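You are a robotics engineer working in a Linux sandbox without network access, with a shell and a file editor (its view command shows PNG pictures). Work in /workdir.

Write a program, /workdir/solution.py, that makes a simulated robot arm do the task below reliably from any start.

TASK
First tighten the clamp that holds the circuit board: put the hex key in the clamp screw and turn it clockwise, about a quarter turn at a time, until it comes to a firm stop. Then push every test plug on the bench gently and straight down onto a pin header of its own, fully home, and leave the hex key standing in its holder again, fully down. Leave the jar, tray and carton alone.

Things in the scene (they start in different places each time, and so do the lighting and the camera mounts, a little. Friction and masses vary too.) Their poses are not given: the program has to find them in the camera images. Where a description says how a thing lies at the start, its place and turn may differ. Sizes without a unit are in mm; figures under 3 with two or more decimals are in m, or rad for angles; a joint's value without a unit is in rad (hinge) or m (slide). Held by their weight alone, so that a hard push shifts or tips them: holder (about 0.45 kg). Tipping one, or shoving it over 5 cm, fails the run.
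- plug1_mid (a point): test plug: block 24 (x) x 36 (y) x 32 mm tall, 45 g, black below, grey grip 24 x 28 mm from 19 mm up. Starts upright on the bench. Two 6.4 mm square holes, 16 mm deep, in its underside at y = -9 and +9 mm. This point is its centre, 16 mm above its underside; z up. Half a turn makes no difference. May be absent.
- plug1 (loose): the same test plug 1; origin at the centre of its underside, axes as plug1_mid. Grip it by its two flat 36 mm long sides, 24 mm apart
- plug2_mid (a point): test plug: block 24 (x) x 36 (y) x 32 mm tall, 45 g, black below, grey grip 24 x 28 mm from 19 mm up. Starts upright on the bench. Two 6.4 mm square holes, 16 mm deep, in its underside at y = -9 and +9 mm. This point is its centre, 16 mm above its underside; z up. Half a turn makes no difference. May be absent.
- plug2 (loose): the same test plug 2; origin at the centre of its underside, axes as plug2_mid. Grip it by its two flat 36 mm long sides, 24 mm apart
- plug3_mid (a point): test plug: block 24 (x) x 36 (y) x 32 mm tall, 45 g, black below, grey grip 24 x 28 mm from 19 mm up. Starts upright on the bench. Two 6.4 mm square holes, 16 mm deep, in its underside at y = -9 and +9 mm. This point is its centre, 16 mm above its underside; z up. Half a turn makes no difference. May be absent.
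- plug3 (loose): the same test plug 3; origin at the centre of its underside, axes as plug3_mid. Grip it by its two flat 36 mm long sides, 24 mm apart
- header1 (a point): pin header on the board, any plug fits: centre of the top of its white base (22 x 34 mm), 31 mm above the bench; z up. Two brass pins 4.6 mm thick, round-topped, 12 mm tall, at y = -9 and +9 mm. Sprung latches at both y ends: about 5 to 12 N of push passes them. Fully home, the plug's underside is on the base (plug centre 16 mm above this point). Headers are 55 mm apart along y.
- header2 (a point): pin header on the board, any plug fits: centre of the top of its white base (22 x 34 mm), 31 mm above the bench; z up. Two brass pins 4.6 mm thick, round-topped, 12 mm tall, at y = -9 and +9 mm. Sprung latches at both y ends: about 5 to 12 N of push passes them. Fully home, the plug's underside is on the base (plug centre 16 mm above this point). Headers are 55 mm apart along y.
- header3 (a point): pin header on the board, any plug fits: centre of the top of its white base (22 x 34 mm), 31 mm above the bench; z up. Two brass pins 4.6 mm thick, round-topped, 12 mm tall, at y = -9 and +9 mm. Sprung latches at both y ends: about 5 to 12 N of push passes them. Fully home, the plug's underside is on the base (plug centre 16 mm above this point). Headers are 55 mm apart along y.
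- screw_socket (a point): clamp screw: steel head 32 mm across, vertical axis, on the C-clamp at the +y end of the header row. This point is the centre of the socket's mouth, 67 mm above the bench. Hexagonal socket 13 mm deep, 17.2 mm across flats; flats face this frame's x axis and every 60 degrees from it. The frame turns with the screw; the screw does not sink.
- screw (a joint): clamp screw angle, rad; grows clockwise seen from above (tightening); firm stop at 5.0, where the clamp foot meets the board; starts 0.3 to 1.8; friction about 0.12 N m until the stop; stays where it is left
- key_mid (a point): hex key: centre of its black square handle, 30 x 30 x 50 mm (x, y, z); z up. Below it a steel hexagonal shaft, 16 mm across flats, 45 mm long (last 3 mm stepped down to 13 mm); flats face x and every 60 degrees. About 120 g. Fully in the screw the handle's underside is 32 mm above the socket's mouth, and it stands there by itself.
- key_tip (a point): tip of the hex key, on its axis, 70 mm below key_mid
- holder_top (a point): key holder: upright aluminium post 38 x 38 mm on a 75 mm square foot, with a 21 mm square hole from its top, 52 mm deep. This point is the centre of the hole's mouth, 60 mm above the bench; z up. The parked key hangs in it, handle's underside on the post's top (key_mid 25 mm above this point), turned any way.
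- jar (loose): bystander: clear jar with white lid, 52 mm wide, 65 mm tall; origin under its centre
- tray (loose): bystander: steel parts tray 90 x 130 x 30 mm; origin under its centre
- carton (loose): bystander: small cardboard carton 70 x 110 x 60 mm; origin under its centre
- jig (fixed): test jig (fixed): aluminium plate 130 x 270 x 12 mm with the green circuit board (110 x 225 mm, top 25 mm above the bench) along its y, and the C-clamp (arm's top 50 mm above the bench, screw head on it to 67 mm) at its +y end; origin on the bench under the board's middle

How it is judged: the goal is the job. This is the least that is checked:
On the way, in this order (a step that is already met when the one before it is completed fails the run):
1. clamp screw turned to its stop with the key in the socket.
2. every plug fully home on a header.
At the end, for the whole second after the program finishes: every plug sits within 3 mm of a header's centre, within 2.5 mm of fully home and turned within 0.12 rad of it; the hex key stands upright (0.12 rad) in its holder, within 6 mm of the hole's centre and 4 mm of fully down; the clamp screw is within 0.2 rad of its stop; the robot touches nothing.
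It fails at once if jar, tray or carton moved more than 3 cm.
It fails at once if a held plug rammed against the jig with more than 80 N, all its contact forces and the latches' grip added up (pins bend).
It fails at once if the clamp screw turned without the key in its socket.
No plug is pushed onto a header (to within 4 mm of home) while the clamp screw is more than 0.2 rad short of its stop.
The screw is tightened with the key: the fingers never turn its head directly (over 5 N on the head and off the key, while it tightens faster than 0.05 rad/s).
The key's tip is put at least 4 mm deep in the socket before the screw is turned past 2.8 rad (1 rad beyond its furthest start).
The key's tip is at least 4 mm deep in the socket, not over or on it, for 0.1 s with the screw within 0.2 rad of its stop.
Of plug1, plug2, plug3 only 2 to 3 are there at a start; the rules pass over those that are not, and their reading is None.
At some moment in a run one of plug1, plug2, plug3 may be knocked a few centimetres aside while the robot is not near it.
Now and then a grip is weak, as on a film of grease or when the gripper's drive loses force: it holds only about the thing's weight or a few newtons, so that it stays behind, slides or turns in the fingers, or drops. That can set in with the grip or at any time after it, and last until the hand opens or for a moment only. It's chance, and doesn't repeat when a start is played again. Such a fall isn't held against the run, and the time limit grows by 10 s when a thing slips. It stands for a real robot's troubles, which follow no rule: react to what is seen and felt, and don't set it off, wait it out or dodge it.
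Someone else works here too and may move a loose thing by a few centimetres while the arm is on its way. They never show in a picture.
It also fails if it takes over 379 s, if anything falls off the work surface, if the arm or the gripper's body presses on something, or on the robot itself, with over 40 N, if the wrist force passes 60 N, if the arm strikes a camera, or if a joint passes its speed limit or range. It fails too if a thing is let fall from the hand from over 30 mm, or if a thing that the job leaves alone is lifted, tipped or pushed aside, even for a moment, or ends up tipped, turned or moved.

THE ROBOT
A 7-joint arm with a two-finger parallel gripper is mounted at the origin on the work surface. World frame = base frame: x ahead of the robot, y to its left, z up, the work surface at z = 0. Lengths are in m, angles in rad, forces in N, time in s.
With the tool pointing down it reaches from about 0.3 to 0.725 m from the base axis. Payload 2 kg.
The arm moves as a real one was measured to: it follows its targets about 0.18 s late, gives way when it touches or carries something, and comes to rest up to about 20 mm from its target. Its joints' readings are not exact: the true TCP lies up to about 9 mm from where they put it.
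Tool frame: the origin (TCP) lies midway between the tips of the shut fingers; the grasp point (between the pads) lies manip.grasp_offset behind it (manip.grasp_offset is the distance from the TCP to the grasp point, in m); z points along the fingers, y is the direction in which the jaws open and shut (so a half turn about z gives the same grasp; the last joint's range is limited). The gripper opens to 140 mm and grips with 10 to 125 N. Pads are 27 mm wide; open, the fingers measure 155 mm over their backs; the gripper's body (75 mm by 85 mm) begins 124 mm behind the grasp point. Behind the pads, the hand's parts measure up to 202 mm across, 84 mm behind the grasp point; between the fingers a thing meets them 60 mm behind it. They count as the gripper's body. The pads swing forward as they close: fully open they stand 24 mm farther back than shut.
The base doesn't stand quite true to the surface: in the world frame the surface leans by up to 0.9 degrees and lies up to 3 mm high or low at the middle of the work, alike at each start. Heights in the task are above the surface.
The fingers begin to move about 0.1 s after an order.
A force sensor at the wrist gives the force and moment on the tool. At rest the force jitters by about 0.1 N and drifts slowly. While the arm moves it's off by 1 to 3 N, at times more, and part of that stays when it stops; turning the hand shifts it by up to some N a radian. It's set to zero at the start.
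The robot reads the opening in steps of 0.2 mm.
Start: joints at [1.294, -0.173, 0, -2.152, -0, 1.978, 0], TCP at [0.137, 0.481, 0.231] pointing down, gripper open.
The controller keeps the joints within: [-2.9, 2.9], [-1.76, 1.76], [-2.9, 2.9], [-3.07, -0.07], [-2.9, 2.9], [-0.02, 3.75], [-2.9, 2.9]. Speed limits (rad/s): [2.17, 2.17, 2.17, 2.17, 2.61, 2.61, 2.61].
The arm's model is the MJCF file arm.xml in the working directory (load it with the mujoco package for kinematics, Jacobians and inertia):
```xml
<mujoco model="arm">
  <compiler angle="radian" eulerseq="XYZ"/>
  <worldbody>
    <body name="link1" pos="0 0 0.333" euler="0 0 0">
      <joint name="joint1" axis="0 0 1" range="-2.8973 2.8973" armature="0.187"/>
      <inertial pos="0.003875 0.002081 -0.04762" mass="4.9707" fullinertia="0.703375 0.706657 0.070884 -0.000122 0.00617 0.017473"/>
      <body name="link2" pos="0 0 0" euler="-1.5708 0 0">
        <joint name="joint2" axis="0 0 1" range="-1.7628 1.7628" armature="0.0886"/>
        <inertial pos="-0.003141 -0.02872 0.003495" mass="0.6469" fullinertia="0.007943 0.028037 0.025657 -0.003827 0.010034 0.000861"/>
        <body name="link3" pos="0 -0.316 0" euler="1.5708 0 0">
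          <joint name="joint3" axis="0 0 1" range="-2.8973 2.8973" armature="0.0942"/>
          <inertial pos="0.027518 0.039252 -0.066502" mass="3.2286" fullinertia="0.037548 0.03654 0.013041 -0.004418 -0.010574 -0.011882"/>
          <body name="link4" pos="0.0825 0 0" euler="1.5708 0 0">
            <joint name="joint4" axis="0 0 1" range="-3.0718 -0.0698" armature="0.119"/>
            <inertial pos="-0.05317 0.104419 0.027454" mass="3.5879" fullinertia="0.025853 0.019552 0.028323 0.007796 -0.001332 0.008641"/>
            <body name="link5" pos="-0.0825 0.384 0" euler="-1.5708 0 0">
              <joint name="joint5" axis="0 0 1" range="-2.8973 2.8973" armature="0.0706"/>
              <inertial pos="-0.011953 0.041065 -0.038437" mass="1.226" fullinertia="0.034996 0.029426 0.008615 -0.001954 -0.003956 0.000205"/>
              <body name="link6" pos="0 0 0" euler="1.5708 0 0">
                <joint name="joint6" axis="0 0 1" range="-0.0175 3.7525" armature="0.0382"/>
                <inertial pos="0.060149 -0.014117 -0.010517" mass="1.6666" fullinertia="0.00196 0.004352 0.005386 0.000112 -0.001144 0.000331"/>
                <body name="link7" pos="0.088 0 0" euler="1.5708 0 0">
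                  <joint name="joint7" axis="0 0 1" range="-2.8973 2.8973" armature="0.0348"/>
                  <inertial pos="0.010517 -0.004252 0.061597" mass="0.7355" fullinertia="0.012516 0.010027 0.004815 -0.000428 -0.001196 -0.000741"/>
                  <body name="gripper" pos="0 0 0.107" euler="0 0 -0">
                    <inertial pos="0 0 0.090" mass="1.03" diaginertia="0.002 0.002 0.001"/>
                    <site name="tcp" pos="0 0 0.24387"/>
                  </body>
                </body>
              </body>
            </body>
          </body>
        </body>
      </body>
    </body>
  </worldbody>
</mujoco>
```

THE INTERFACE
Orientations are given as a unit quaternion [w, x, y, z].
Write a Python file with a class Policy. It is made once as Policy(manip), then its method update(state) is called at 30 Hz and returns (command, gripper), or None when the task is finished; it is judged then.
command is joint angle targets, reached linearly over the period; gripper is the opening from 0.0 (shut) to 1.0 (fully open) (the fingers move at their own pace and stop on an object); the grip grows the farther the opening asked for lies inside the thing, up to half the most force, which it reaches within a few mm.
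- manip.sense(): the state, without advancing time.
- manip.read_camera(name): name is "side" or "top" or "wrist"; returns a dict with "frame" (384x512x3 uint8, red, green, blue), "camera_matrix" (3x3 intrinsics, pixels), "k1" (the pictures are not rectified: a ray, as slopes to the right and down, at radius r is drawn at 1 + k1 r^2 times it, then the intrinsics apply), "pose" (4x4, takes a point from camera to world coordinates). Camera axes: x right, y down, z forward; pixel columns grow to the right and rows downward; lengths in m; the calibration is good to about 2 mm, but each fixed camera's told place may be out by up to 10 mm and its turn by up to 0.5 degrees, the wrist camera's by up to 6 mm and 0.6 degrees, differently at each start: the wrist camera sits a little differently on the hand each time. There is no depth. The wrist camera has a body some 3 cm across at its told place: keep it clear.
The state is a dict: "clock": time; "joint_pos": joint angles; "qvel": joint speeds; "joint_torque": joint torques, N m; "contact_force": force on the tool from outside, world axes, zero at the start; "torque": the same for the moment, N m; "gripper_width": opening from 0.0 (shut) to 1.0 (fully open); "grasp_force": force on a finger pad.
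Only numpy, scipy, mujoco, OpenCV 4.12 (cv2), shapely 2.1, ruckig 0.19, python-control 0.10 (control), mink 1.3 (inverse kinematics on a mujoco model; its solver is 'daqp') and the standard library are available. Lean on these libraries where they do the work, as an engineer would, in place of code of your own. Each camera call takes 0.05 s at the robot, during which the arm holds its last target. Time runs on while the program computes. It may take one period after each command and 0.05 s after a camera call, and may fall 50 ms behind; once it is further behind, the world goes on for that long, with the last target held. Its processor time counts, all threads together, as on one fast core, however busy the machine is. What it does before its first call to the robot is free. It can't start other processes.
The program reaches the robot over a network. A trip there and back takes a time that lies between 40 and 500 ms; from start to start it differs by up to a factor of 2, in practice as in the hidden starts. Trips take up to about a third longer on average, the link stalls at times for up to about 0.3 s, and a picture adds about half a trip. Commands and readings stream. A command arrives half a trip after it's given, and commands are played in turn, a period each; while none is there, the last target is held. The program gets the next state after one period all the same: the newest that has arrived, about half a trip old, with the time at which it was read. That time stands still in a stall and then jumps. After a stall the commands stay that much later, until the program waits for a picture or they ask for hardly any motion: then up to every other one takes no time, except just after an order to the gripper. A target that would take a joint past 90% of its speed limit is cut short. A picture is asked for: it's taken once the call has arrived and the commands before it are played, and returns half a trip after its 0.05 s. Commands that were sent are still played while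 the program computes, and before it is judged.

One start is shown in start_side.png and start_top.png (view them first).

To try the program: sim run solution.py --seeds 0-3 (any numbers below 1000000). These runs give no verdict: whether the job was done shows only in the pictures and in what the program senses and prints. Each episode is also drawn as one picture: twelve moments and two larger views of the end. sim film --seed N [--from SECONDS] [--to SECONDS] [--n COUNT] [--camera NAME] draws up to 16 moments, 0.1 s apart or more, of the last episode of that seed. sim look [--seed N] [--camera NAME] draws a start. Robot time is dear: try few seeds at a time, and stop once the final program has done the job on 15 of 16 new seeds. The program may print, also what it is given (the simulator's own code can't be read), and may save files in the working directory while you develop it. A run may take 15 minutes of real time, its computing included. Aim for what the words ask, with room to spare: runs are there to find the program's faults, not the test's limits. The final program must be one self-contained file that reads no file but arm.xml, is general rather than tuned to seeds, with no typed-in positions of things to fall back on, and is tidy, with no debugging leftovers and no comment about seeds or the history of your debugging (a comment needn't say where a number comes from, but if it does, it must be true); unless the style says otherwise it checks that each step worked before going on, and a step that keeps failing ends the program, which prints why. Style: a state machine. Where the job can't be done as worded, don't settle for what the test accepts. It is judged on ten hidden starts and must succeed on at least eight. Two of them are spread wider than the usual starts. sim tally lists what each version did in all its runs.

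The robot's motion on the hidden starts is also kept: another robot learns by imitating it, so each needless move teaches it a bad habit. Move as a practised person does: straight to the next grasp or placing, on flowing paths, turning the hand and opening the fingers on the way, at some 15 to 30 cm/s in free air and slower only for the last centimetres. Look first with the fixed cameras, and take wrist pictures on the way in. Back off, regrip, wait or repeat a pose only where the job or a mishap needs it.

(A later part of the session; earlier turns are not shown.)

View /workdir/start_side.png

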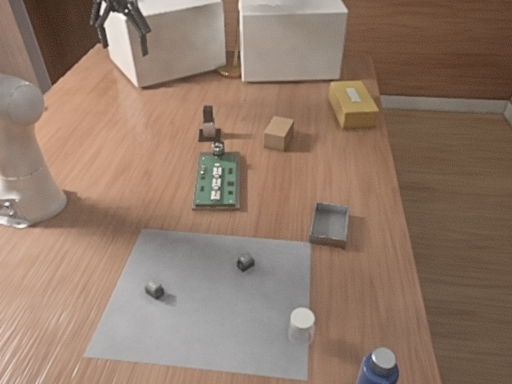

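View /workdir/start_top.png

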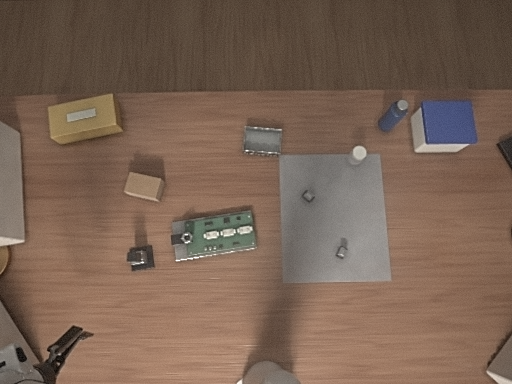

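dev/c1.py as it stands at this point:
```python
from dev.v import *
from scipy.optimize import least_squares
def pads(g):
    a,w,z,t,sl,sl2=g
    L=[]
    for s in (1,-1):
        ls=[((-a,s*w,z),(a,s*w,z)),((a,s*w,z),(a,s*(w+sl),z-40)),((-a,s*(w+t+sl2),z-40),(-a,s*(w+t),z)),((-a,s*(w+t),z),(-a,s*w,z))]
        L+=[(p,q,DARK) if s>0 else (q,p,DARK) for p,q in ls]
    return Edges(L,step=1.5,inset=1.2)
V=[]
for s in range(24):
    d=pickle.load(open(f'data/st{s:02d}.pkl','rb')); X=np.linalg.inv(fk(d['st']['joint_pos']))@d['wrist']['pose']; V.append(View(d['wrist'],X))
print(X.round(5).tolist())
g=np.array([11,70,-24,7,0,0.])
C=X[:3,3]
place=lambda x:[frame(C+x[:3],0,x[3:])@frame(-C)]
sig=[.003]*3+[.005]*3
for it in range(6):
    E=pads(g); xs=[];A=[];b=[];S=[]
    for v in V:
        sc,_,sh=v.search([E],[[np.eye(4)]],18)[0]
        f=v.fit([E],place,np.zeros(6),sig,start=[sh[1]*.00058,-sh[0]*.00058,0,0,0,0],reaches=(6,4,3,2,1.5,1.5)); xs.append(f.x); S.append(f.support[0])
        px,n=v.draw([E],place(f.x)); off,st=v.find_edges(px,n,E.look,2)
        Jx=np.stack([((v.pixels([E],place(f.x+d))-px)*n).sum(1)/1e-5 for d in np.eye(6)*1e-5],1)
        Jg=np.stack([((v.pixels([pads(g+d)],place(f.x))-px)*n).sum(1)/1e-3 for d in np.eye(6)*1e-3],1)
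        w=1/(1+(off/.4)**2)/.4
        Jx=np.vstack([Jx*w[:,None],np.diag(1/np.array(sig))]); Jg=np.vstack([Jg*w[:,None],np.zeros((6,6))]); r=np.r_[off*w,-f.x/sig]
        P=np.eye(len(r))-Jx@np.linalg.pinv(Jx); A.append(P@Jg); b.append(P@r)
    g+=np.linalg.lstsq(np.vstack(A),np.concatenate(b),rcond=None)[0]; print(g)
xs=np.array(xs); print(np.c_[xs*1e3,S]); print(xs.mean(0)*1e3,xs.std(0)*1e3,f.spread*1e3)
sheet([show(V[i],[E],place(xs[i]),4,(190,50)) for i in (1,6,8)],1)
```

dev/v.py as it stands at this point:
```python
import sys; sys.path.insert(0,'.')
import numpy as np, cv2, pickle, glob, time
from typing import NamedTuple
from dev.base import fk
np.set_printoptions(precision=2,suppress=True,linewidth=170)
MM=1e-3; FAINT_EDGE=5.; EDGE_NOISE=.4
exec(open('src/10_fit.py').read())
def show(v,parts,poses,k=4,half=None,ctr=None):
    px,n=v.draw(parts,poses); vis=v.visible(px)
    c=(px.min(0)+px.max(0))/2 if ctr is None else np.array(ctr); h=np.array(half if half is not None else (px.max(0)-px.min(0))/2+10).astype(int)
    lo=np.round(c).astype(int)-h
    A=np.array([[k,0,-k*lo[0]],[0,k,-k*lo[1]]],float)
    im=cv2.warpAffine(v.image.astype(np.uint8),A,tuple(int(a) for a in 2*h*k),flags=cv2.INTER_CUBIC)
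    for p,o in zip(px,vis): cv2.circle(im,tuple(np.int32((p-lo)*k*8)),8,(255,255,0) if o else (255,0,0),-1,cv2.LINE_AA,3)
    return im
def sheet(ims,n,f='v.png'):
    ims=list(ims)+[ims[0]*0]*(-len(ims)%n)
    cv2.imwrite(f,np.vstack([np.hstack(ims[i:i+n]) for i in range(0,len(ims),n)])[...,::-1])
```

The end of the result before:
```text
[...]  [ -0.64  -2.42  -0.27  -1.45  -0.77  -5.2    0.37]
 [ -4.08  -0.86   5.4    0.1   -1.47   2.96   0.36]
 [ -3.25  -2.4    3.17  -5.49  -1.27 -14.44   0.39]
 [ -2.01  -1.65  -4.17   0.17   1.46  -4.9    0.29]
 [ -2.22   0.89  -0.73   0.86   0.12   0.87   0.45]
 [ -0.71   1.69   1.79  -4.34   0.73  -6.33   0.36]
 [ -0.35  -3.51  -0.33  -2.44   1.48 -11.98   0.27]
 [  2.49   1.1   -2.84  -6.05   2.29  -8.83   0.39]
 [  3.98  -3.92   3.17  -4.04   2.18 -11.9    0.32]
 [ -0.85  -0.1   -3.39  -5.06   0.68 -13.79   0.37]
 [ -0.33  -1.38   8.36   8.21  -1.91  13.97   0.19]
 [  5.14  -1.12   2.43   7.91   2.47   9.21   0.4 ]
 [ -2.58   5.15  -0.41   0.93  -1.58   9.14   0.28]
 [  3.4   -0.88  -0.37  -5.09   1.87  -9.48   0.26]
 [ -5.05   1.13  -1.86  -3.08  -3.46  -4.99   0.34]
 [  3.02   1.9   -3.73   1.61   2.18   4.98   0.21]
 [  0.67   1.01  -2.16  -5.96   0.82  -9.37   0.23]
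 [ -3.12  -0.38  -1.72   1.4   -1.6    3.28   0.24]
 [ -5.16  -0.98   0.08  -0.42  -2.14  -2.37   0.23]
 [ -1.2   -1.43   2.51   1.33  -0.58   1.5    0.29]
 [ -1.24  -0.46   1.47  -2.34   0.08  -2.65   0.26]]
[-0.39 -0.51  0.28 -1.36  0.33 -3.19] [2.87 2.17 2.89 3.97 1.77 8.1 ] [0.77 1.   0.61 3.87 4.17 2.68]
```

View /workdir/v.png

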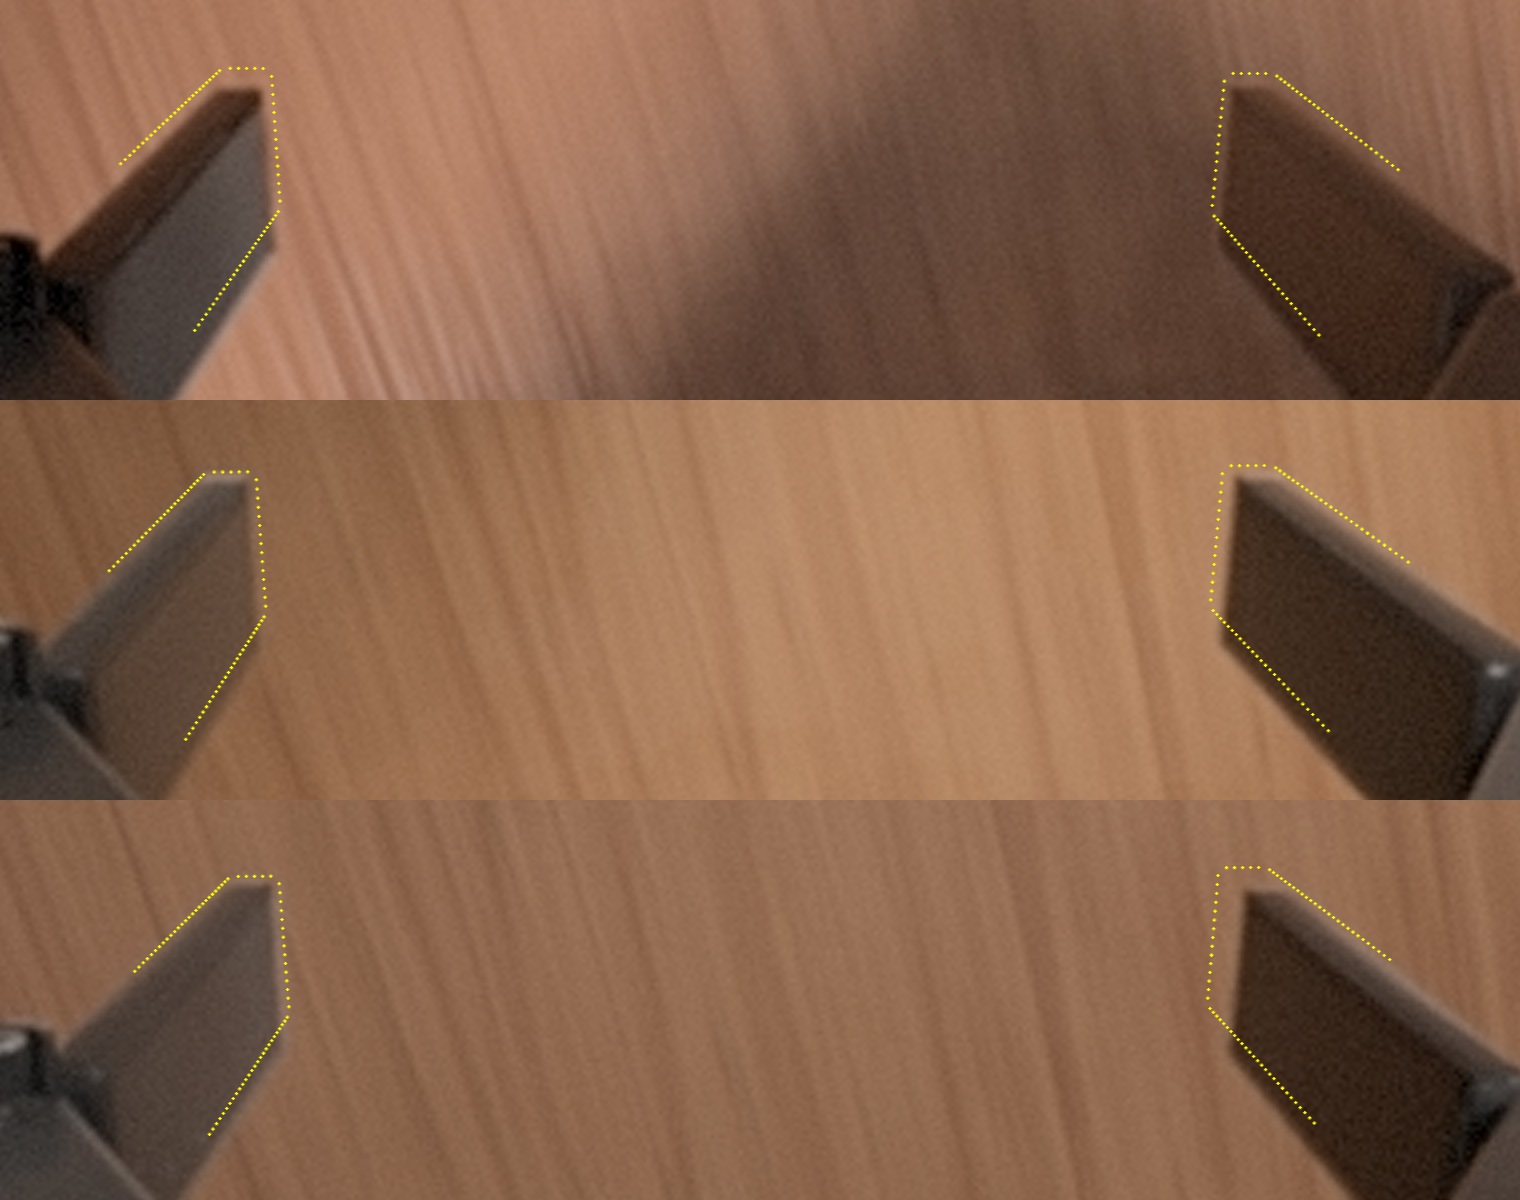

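```bash
cd /workdir; sed -i 's/if s>0 else (q,p,DARK)/if s<0 else (q,p,DARK)/' dev/c1.py; python -m dev.c1
```

View /workdir/v.png

```text
[[0.00101, 0.97401, 0.22652, -0.07609], [-1.0, 0.00105, -8e-05, 0.01168], [-0.00032, -0.22652, 0.97401, -0.22454], [0.0, 0.0, 0.0, 1.0]]
[ 11.12  70.45 -26.61   6.91   0.02   0.08]
[ 11.18  70.52 -26.88   6.77  -0.01   0.07]
[ 11.25  70.6  -26.62   6.62  -0.05   0.07]
[ 11.3   70.66 -26.47   6.51  -0.08   0.07]
[ 11.34  70.7  -26.34   6.42  -0.09   0.08]
[ 11.37  70.71 -26.31   6.35  -0.13   0.06]
[[ 1.93 -2.12 -0.27 -1.14  1.27  0.88  0.67]
 [ 0.62  3.73  0.91  3.42  2.95  4.03  0.6 ]
 [ 3.34 -1.66  1.8   3.29 -2.56  9.2   0.71]
 [-0.64 -1.05 -1.34 -5.34  1.54 -6.06  0.77]
 [-2.74 -0.72  5.9  -0.45  0.92  1.82  0.62]
 [-5.19 -2.23  3.26  0.7  -4.35  4.72  0.67]
 [-0.06 -2.39 -3.22 -3.5   1.21 -7.23  0.7 ]
 [ 0.19  0.19 -0.34 -5.05 -0.05 -6.32  0.66]
 [ 1.41  1.08 -0.49  0.66 -1.41  3.22  0.67]
 [-0.36 -2.45 -0.74  3.59 -7.83  2.27  0.7 ]
 [ 2.9   2.43  4.07 -7.82  0.34 -5.89  0.68]
 [ 3.08 -2.23  3.36  7.16  1.48 10.4   0.65]
 [-2.97 -0.13 -2.69 -2.02 -2.19  1.33  0.68]
 [-1.37 -4.02 -1.36  1.71 -2.15  4.89  0.73]
 [ 1.13 -2.15  0.63 -1.84 -1.5   1.15  0.67]
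 [-2.75  4.02 -2.   -4.39  4.24  2.47  0.68]
 [ 1.37  0.67 -1.63  2.23  2.06  1.91  0.66]
 [-3.49 -0.07 -3.08  0.75 -2.87  4.68  0.68]
 [ 1.97 -1.2  -2.52  2.59  0.08  5.05  0.7 ]
 [ 0.92  2.41  0.92  3.34 -5.82 13.09  0.62]
 [-0.95 -1.74 -1.22 -5.34  0.72 -0.54  0.55]
 [-3.04 -0.81 -0.59  3.29 -2.17  3.32  0.67]
 [ 1.1  -1.09  3.23  2.4  -3.36  1.05  0.64]
 [ 0.55 -1.09 -3.61  4.76 -0.05  9.02  0.7 ]]
[-0.13 -0.53 -0.04  0.13 -0.81  2.44] [2.23 2.   2.49 3.75 2.76 5.09] [0.52 0.76 0.29 2.86 2.96 1.82]
```

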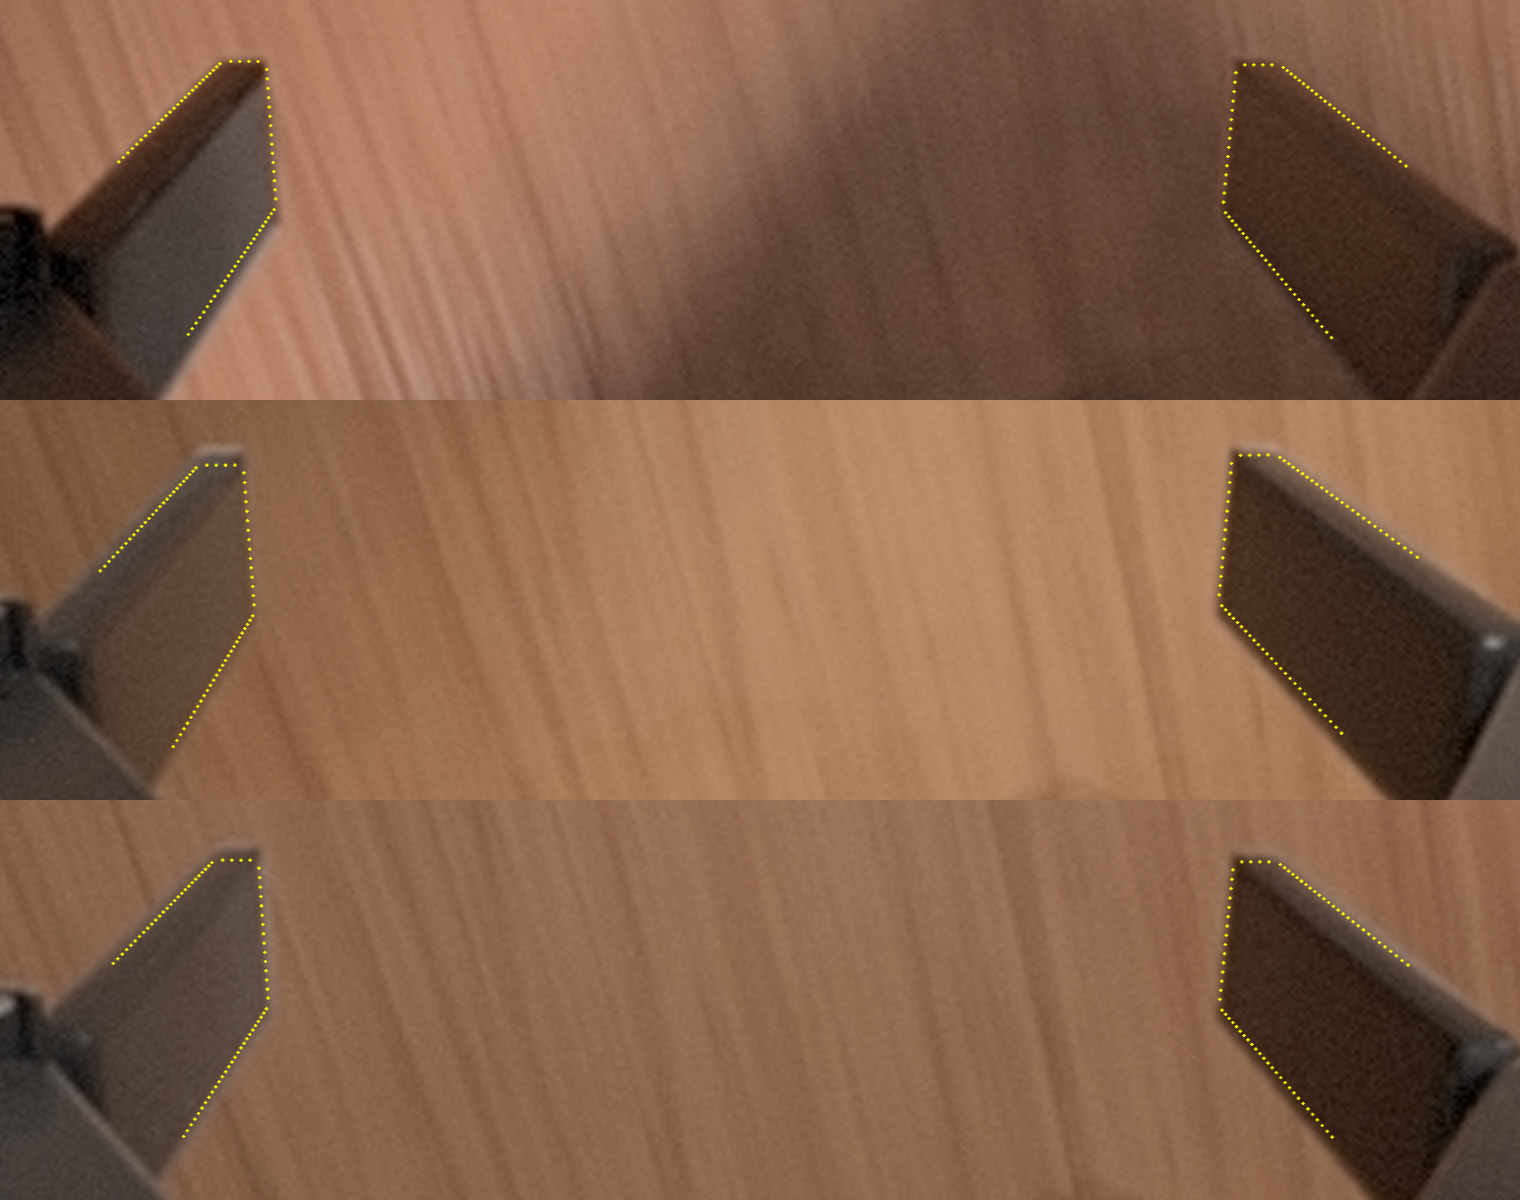

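```bash
cd /workdir; sed -i 's/g=np.array(\[11,70,-24,7,0,0.\])/g=np.array([13.5,70,-24,7.5,0,0.])/; s/DARK/ANY/g; s/for it in range(6)/for it in range(10)/' dev/c1.py; python -m dev.c1
```

View /workdir/v.png

```text
[[0.00101, 0.97401, 0.22652, -0.07609], [-1.0, 0.00105, -8e-05, 0.01168], [-0.00032, -0.22652, 0.97401, -0.22454], [0.0, 0.0, 0.0, 1.0]]
[ 13.16  68.37 -31.46   7.32  -0.03   0.04]
[ 13.18  68.61 -32.13   7.34  -0.04   0.09]
[ 13.17  68.63 -32.43   7.33  -0.06   0.1 ]
[ 13.16  68.65 -32.43   7.33  -0.08   0.11]
[ 13.15  68.65 -32.42   7.33  -0.1    0.11]
[ 13.15  68.7  -32.31   7.33  -0.12   0.11]
[ 13.14  68.68 -32.34   7.31  -0.14   0.11]
[ 13.13  68.69 -32.31   7.3   -0.15   0.11]
[ 13.13  68.7  -32.28   7.29  -0.16   0.11]
[ 13.13  68.71 -32.25   7.27  -0.16   0.11]
[[  2.59  -1.99   0.08  -2.94   2.45  -0.89   0.77]
 [  0.9    2.91   1.34  -1.69   4.7    2.45   0.69]
 [  3.22  -1.67   1.88  -3.55  -3.76  -6.13   0.77]
 [ -0.94   0.03  -0.82   1.19   2.07   3.51   0.79]
 [ -3.41  -2.15  -0.83   0.93   0.91   3.09   0.64]
 [ -4.46  -1.78   3.48   0.06  -2.92   2.51   0.75]
 [  0.13  -2.14  -2.67  -3.09   2.66  -4.32   0.65]
 [ -1.78   1.93   0.14   4.53  -0.36   2.93   0.66]
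 [  0.61   0.85  -0.35  -5.19  -2.47  -6.98   0.75]
 [ -0.08  -1.98  -0.17   2.94  -4.15  -0.69   0.68]
 [ -0.52   3.45   4.44  -2.17   0.56   0.56   0.73]
 [  2.84  -2.33   3.15  -1.48   0.49  -7.87   0.71]
 [ -2.26   0.9   -2.27   0.15  -0.88  -1.27   0.84]
 [ -0.3   -3.28  -1.16   1.97  -2.56   2.07   0.73]
 [  1.93  -1.84   0.85  -3.12  -0.84  -1.05   0.66]
 [ -1.75   4.45  -1.63  -3.93   3.81   0.99   0.73]
 [  2.31   1.13  -1.35   2.05   1.86  -0.46   0.79]
 [ -3.63   0.51  -2.71  -3.44  -3.17 -11.4    0.71]
 [  2.71  -0.96  -2.17   1.59   0.92   3.57   0.71]
 [  0.34   2.35   1.11  -4.44  -4.91  -5.51   0.73]
 [ -0.87  -0.42  -0.66  -0.11   2.09   2.09   0.65]
 [ -2.25  -0.76  -0.27   1.61  -1.43   2.36   0.68]
 [  0.48  -1.52   3.57  -6.26  -1.72 -14.57   0.64]
 [ -0.33  -1.54  -3.24  -4.93   3.02  -8.05   0.68]]
[-0.19 -0.24 -0.01 -1.22 -0.15 -1.79] [2.1  2.04 2.09 2.86 2.63 5.01] [0.57 0.77 0.31 2.91 3.37 2.  ]
```

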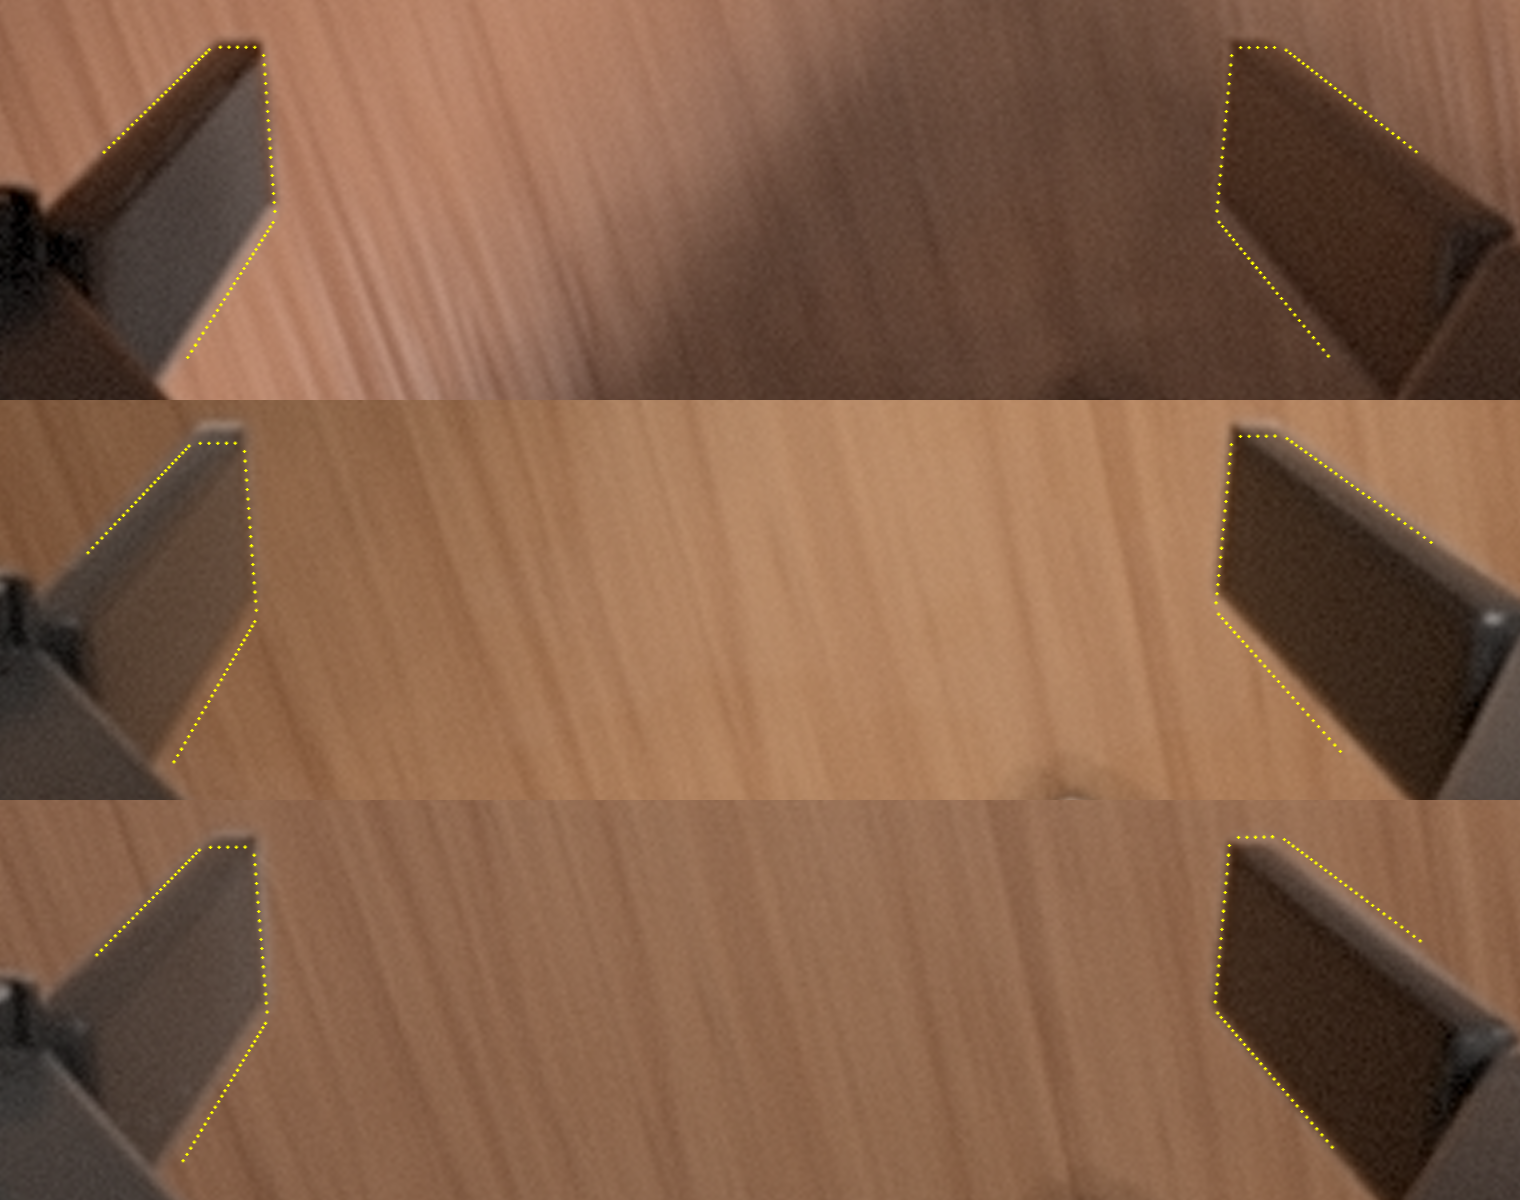

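```bash
cd /workdir; cat >> dev/c1.py <<'E'
for i in (1,6,8,12):
    v=V[i]; px,n=v.draw([E],place(xs[i])); off,st=v.find_edges(px,n,E.look,4); print(off.round(1)[:80]); print(st.round(0)[:80])
E
python -m dev.c1 | tail -24
```

```text
 [ -2.25  -0.76  -0.27   1.61  -1.43   2.36   0.68]
 [  0.48  -1.52   3.57  -6.26  -1.72 -14.57   0.64]
 [ -0.33  -1.54  -3.24  -4.93   3.02  -8.05   0.68]]
[-0.19 -0.24 -0.01 -1.22 -0.15 -1.79] [2.1  2.04 2.09 2.86 2.63 5.01] [0.57 0.77 0.31 2.91 3.37 2.  ]
[-2.9  0.   0.4 -0.1 -0.2 -0.2  0.2  0.3 -0.3 -0.3  0.   0.   0.   0.4  0.3 -0.4 -0.6 -0.5 -3.8 -3.8 -3.9 -3.5 -3.5 -3.4 -3.6 -3.5 -3.4 -3.6 -3.3 -3.2 -3.7 -3.5 -3.3
 -3.9 -3.9 -3.4 -3.4 -3.6 -3.4 -3.3 -3.2 -3.3 -3.3 -3.3 -3.2 -0.3  0.   0.   0.   0.  -0.2 -0.1  0.   0.   0.  -0.   0.  -0.  -0.1 -0.2 -0.1 -0.1 -0.   0.2  0.2  0.2
  0.2  0.2 -0.   0.1  0.  -0.   1.4  1.5  1.4  1.3  1.2  0.1  0.2  0.5]
[17. 17. 23. 21. 25. 25. 24. 23. 19. 16. 17. 17. 23. 18. 16. 16. 24. 38. 25. 26. 29. 28. 27. 27. 26. 29. 26. 26. 26. 25. 27. 28. 26. 27. 26. 25. 25. 26. 25. 25. 25. 23.
 23. 24. 25. 26. 28. 31. 31. 28. 26. 27. 29. 30. 31. 32. 31. 30. 30. 32. 34. 29. 27. 26. 27. 29. 32. 32. 28. 25. 27. 27. 31. 31. 32. 33. 26. 18. 18. 15.]
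[-0.6 -0.3  0.   0.1 -0.1  0.1  0.1 -0.1  0.   0.1  0.2 -0.1 -0.4 -0.2 -0.4 -0.  -0.   0.  -4.1 -4.  -4.1  2.  -4.1 -3.6 -3.7 -3.6 -3.2 -3.  -2.7 -3.  -3.1 -3.  -3.1
 -3.5 -2.4 -2.6 -3.1 -3.8 -1.8 -2.2 -2.6 -2.7 -3.  -3.  -2.7 -0.7 -0.5 -0.1 -0.  -0.  -0.9 -0.9 -0.8 -0.7 -0.8  0.8  0.7  0.4  0.1  0.2  0.5 -0.3 -0.4  1.   1.1 -0.8
 -0.8  0.  -0.2 -0.5 -0.2 -0.1  3.3  3.2  3.2  3.2  2.9 -0.   0.3  0.4]
[ 5.  9. 12. 12. 12. 13. 11. 13. 13. 16. 12. 11. 16. 15. 14. 13. 14. 16. 14. 13. 10.  2. 12. 10. 11. 10.  8.  7.  7.  9. 11. 13. 12. 10.  9.  9.  9.  9.  7.  7.  8. 10.
 12. 10.  7. 10. 10. 12. 12. 11. 10. 10.  9. 10.  8.  9. 11. 11. 11.  9.  8.  9.  8.  9.  9.  8.  9. 10. 10.  8. 10. 12. 22. 22. 22. 22. 15. 33. 32. 31.]
[-3.1 -0.5 -0.4 -0.4 -0.2 -0.  -0.1 -0.1 -0.  -0.3  0.   0.  -0.   0.1  0.2  0.2  0.   0.1 -0.6 -3.2  0.1 -0.7 -0.6 -0.5 -0.5 -2.  -1.9  1.5 -1.9 -1.7  0.5 -0.7 -0.2
 -3.7 -1.7 -0.6 -4.1 -0.2 -0.2 -4.2 -3.7 -3.7 -3.9 -3.7 -3.5 -0.3 -0.1 -0.   0.   0.5  0.9 -1.6  0.1  0.1  0.   0.  -1.1 -0.9 -0.7 -0.7 -0.2  0.6  0.7 -0.5 -0.2  0.2
  0.4 -0.7  1.   1.  -0.9 -0.3  2.4  2.4  2.5  2.3  1.2  0.5  0.  -0.1]
[ 9. 11. 16. 18. 18. 17. 20. 18. 18. 16. 16. 20. 20. 19. 17. 16. 18. 20.  3.  7.  4.  2.  4.  4.  4.  4.  5.  4.  5.  6.  5.  2.  3. 10.  3.  3. 13.  3.  4. 12. 11. 12.
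 12. 11. 10. 13. 12. 12. 11.  9.  9. 10. 11. 13. 12. 11. 12. 10. 10. 10.  9. 10. 10. 11. 10.  9.  9. 11. 11. 10. 11. 11. 24. 21. 19. 16. 11. 21. 30. 29.]
[-2.1 -1.4  0.  -0.2 -0.1 -0.2  0.2 -0.2 -0.  -0.1  0.   0.1  0.2  0.4  0.1  0.  -0.   0.2 -4.  -0.5 -0.5 -3.2 -3.1 -3.2 -0.5 -0.8 -0.9 -3.3 -3.3 -3.2 -3.3 -3.3 -3.2
 -3.3 -3.4 -3.4 -3.3 -3.1 -3.2 -3.2 -3.2 -3.1 -3.1 -3.1 -3.  -0.3 -0.2 -0.2 -0.1 -0.2 -0.3 -0.1  0.1  0.1  0.   0.2  0.2  0.1  0.1 -0.2 -0.3 -0.2 -0.2 -0.3 -0.2 -0.2
 -0.3 -0.4 -0.4 -0.3 -0.4 -0.5  2.3  2.1  2.1  2.3  1.3  0.1 -0.1 -0.2]
[11. 13. 17. 17. 17. 15. 17. 15. 17. 19. 21. 20. 19. 20. 19. 21. 25. 27. 21. 11. 10. 21. 24. 22. 14. 11. 11. 20. 22. 21. 22. 22. 22. 21. 22. 22. 21. 19. 19. 21. 20. 20.
 20. 20. 19. 25. 25. 24. 24. 23. 21. 22. 25. 25. 24. 23. 24. 22. 20. 22. 26. 26. 24. 24. 26. 27. 24. 23. 24. 25. 25. 25. 30. 29. 26. 25. 18. 46. 49. 52.]
```

```bash
cd /workdir; sed -i '/^for i in (1,6,8,12)/,$d' dev/c1.py; sed -i 's/g=np.array(\[13.5,70,-24,7.5,0,0.\])/g=np.array([12.5,70,-27,6,0,0.])/; s/reaches=(6,4,3,2,1.5,1.5)/reaches=(8,8,6,5,4) if it<5 else (8,6,4,3,2)/; s/E.look,2)/E.look,3)/; s/w=1\/(1+(off\/.4)\*\*2)\/.4/w=1\/(1+(off\/(2 if it<5 else .6))**2)\/.4*st\/np.hypot(st,8)/' dev/c1.py;  sed -i 's/FAINT_EDGE=5./FAINT_EDGE=7./' dev/v.py; python -m dev.c1
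```

View /workdir/v.png

```text
[[0.00101, 0.97401, 0.22652, -0.07609], [-1.0, 0.00105, -8e-05, 0.01168], [-0.00032, -0.22652, 0.97401, -0.22454], [0.0, 0.0, 0.0, 1.0]]
[ 12.49  69.98 -28.34   5.92  -0.13   0.13]
[ 12.49  69.98 -28.35   5.91  -0.14   0.17]
[ 12.49  69.98 -28.34   5.91  -0.15   0.18]
[ 12.49  69.98 -28.35   5.91  -0.15   0.18]
[ 12.49  69.98 -28.35   5.91  -0.15   0.17]
[ 12.49  70.02 -28.23   5.94  -0.15   0.16]
[ 12.49  70.02 -28.23   5.95  -0.15   0.15]
[ 12.49  70.01 -28.24   5.96  -0.15   0.15]
[ 12.49  70.01 -28.25   5.96  -0.16   0.15]
[ 12.49  70.01 -28.26   5.96  -0.15   0.15]
[[ 1.98 -1.78 -0.3  -0.79  2.04 -0.66  0.95]
 [ 0.23  3.26  0.84 -0.05  4.59  1.43  0.95]
 [ 3.36 -1.19  1.77  4.59 -1.68  8.55  0.99]
 [-1.38 -0.62 -1.29 -0.68  0.75  3.6   0.96]
 [-2.58 -0.61  5.79 -1.13  1.09 -0.05  0.95]
 [-4.85 -1.72  3.18  2.6  -4.49  5.76  1.  ]
 [-0.65 -2.47 -3.04 -2.5   2.51 -1.78  0.9 ]
 [-0.36  1.09 -0.12 -0.08  0.56 -1.97  0.89]
 [ 0.32  2.13 -0.16  6.6   1.11  8.16  0.91]
 [-0.39 -1.77 -0.51  5.64 -5.96  0.82  0.9 ]
 [ 2.96  2.57  3.71 -5.39 -4.52  0.73  0.94]
 [ 3.02 -1.93  3.26  6.92  2.25  7.98  0.96]
 [-2.97 -0.   -2.65 -1.82 -0.32  2.18  1.  ]
 [-0.71 -2.65 -1.34  6.83 -3.33  3.93  0.93]
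 [ 1.58 -1.78  0.48 -0.81 -2.15  1.45  0.97]
 [-2.32  5.95 -1.92  3.23  4.44  0.44  0.97]
 [ 1.69  1.09 -1.64  3.93  2.    2.78  0.99]
 [-3.43  0.53 -2.97  3.19 -2.56  5.22  0.93]
 [ 2.12 -0.79 -2.56  3.99  0.78  5.62  0.98]
 [ 0.67  1.97  0.9   0.45 -4.18 12.    0.91]
 [-1.75  0.11 -0.82  2.46  4.27 -0.04  0.93]
 [-2.62 -0.35 -0.59  4.6  -2.35  2.78  0.95]
 [ 0.92 -0.73  3.44  2.47 -0.61 -2.2   0.93]
 [ 0.37 -1.42 -3.53  2.42  2.18  8.29  0.91]]
[-0.2  -0.05 -0.    1.94 -0.15  3.13] [2.17 2.02 2.42 3.16 2.97 3.76] [0.49 0.63 0.27 2.46 2.76 1.45]
```

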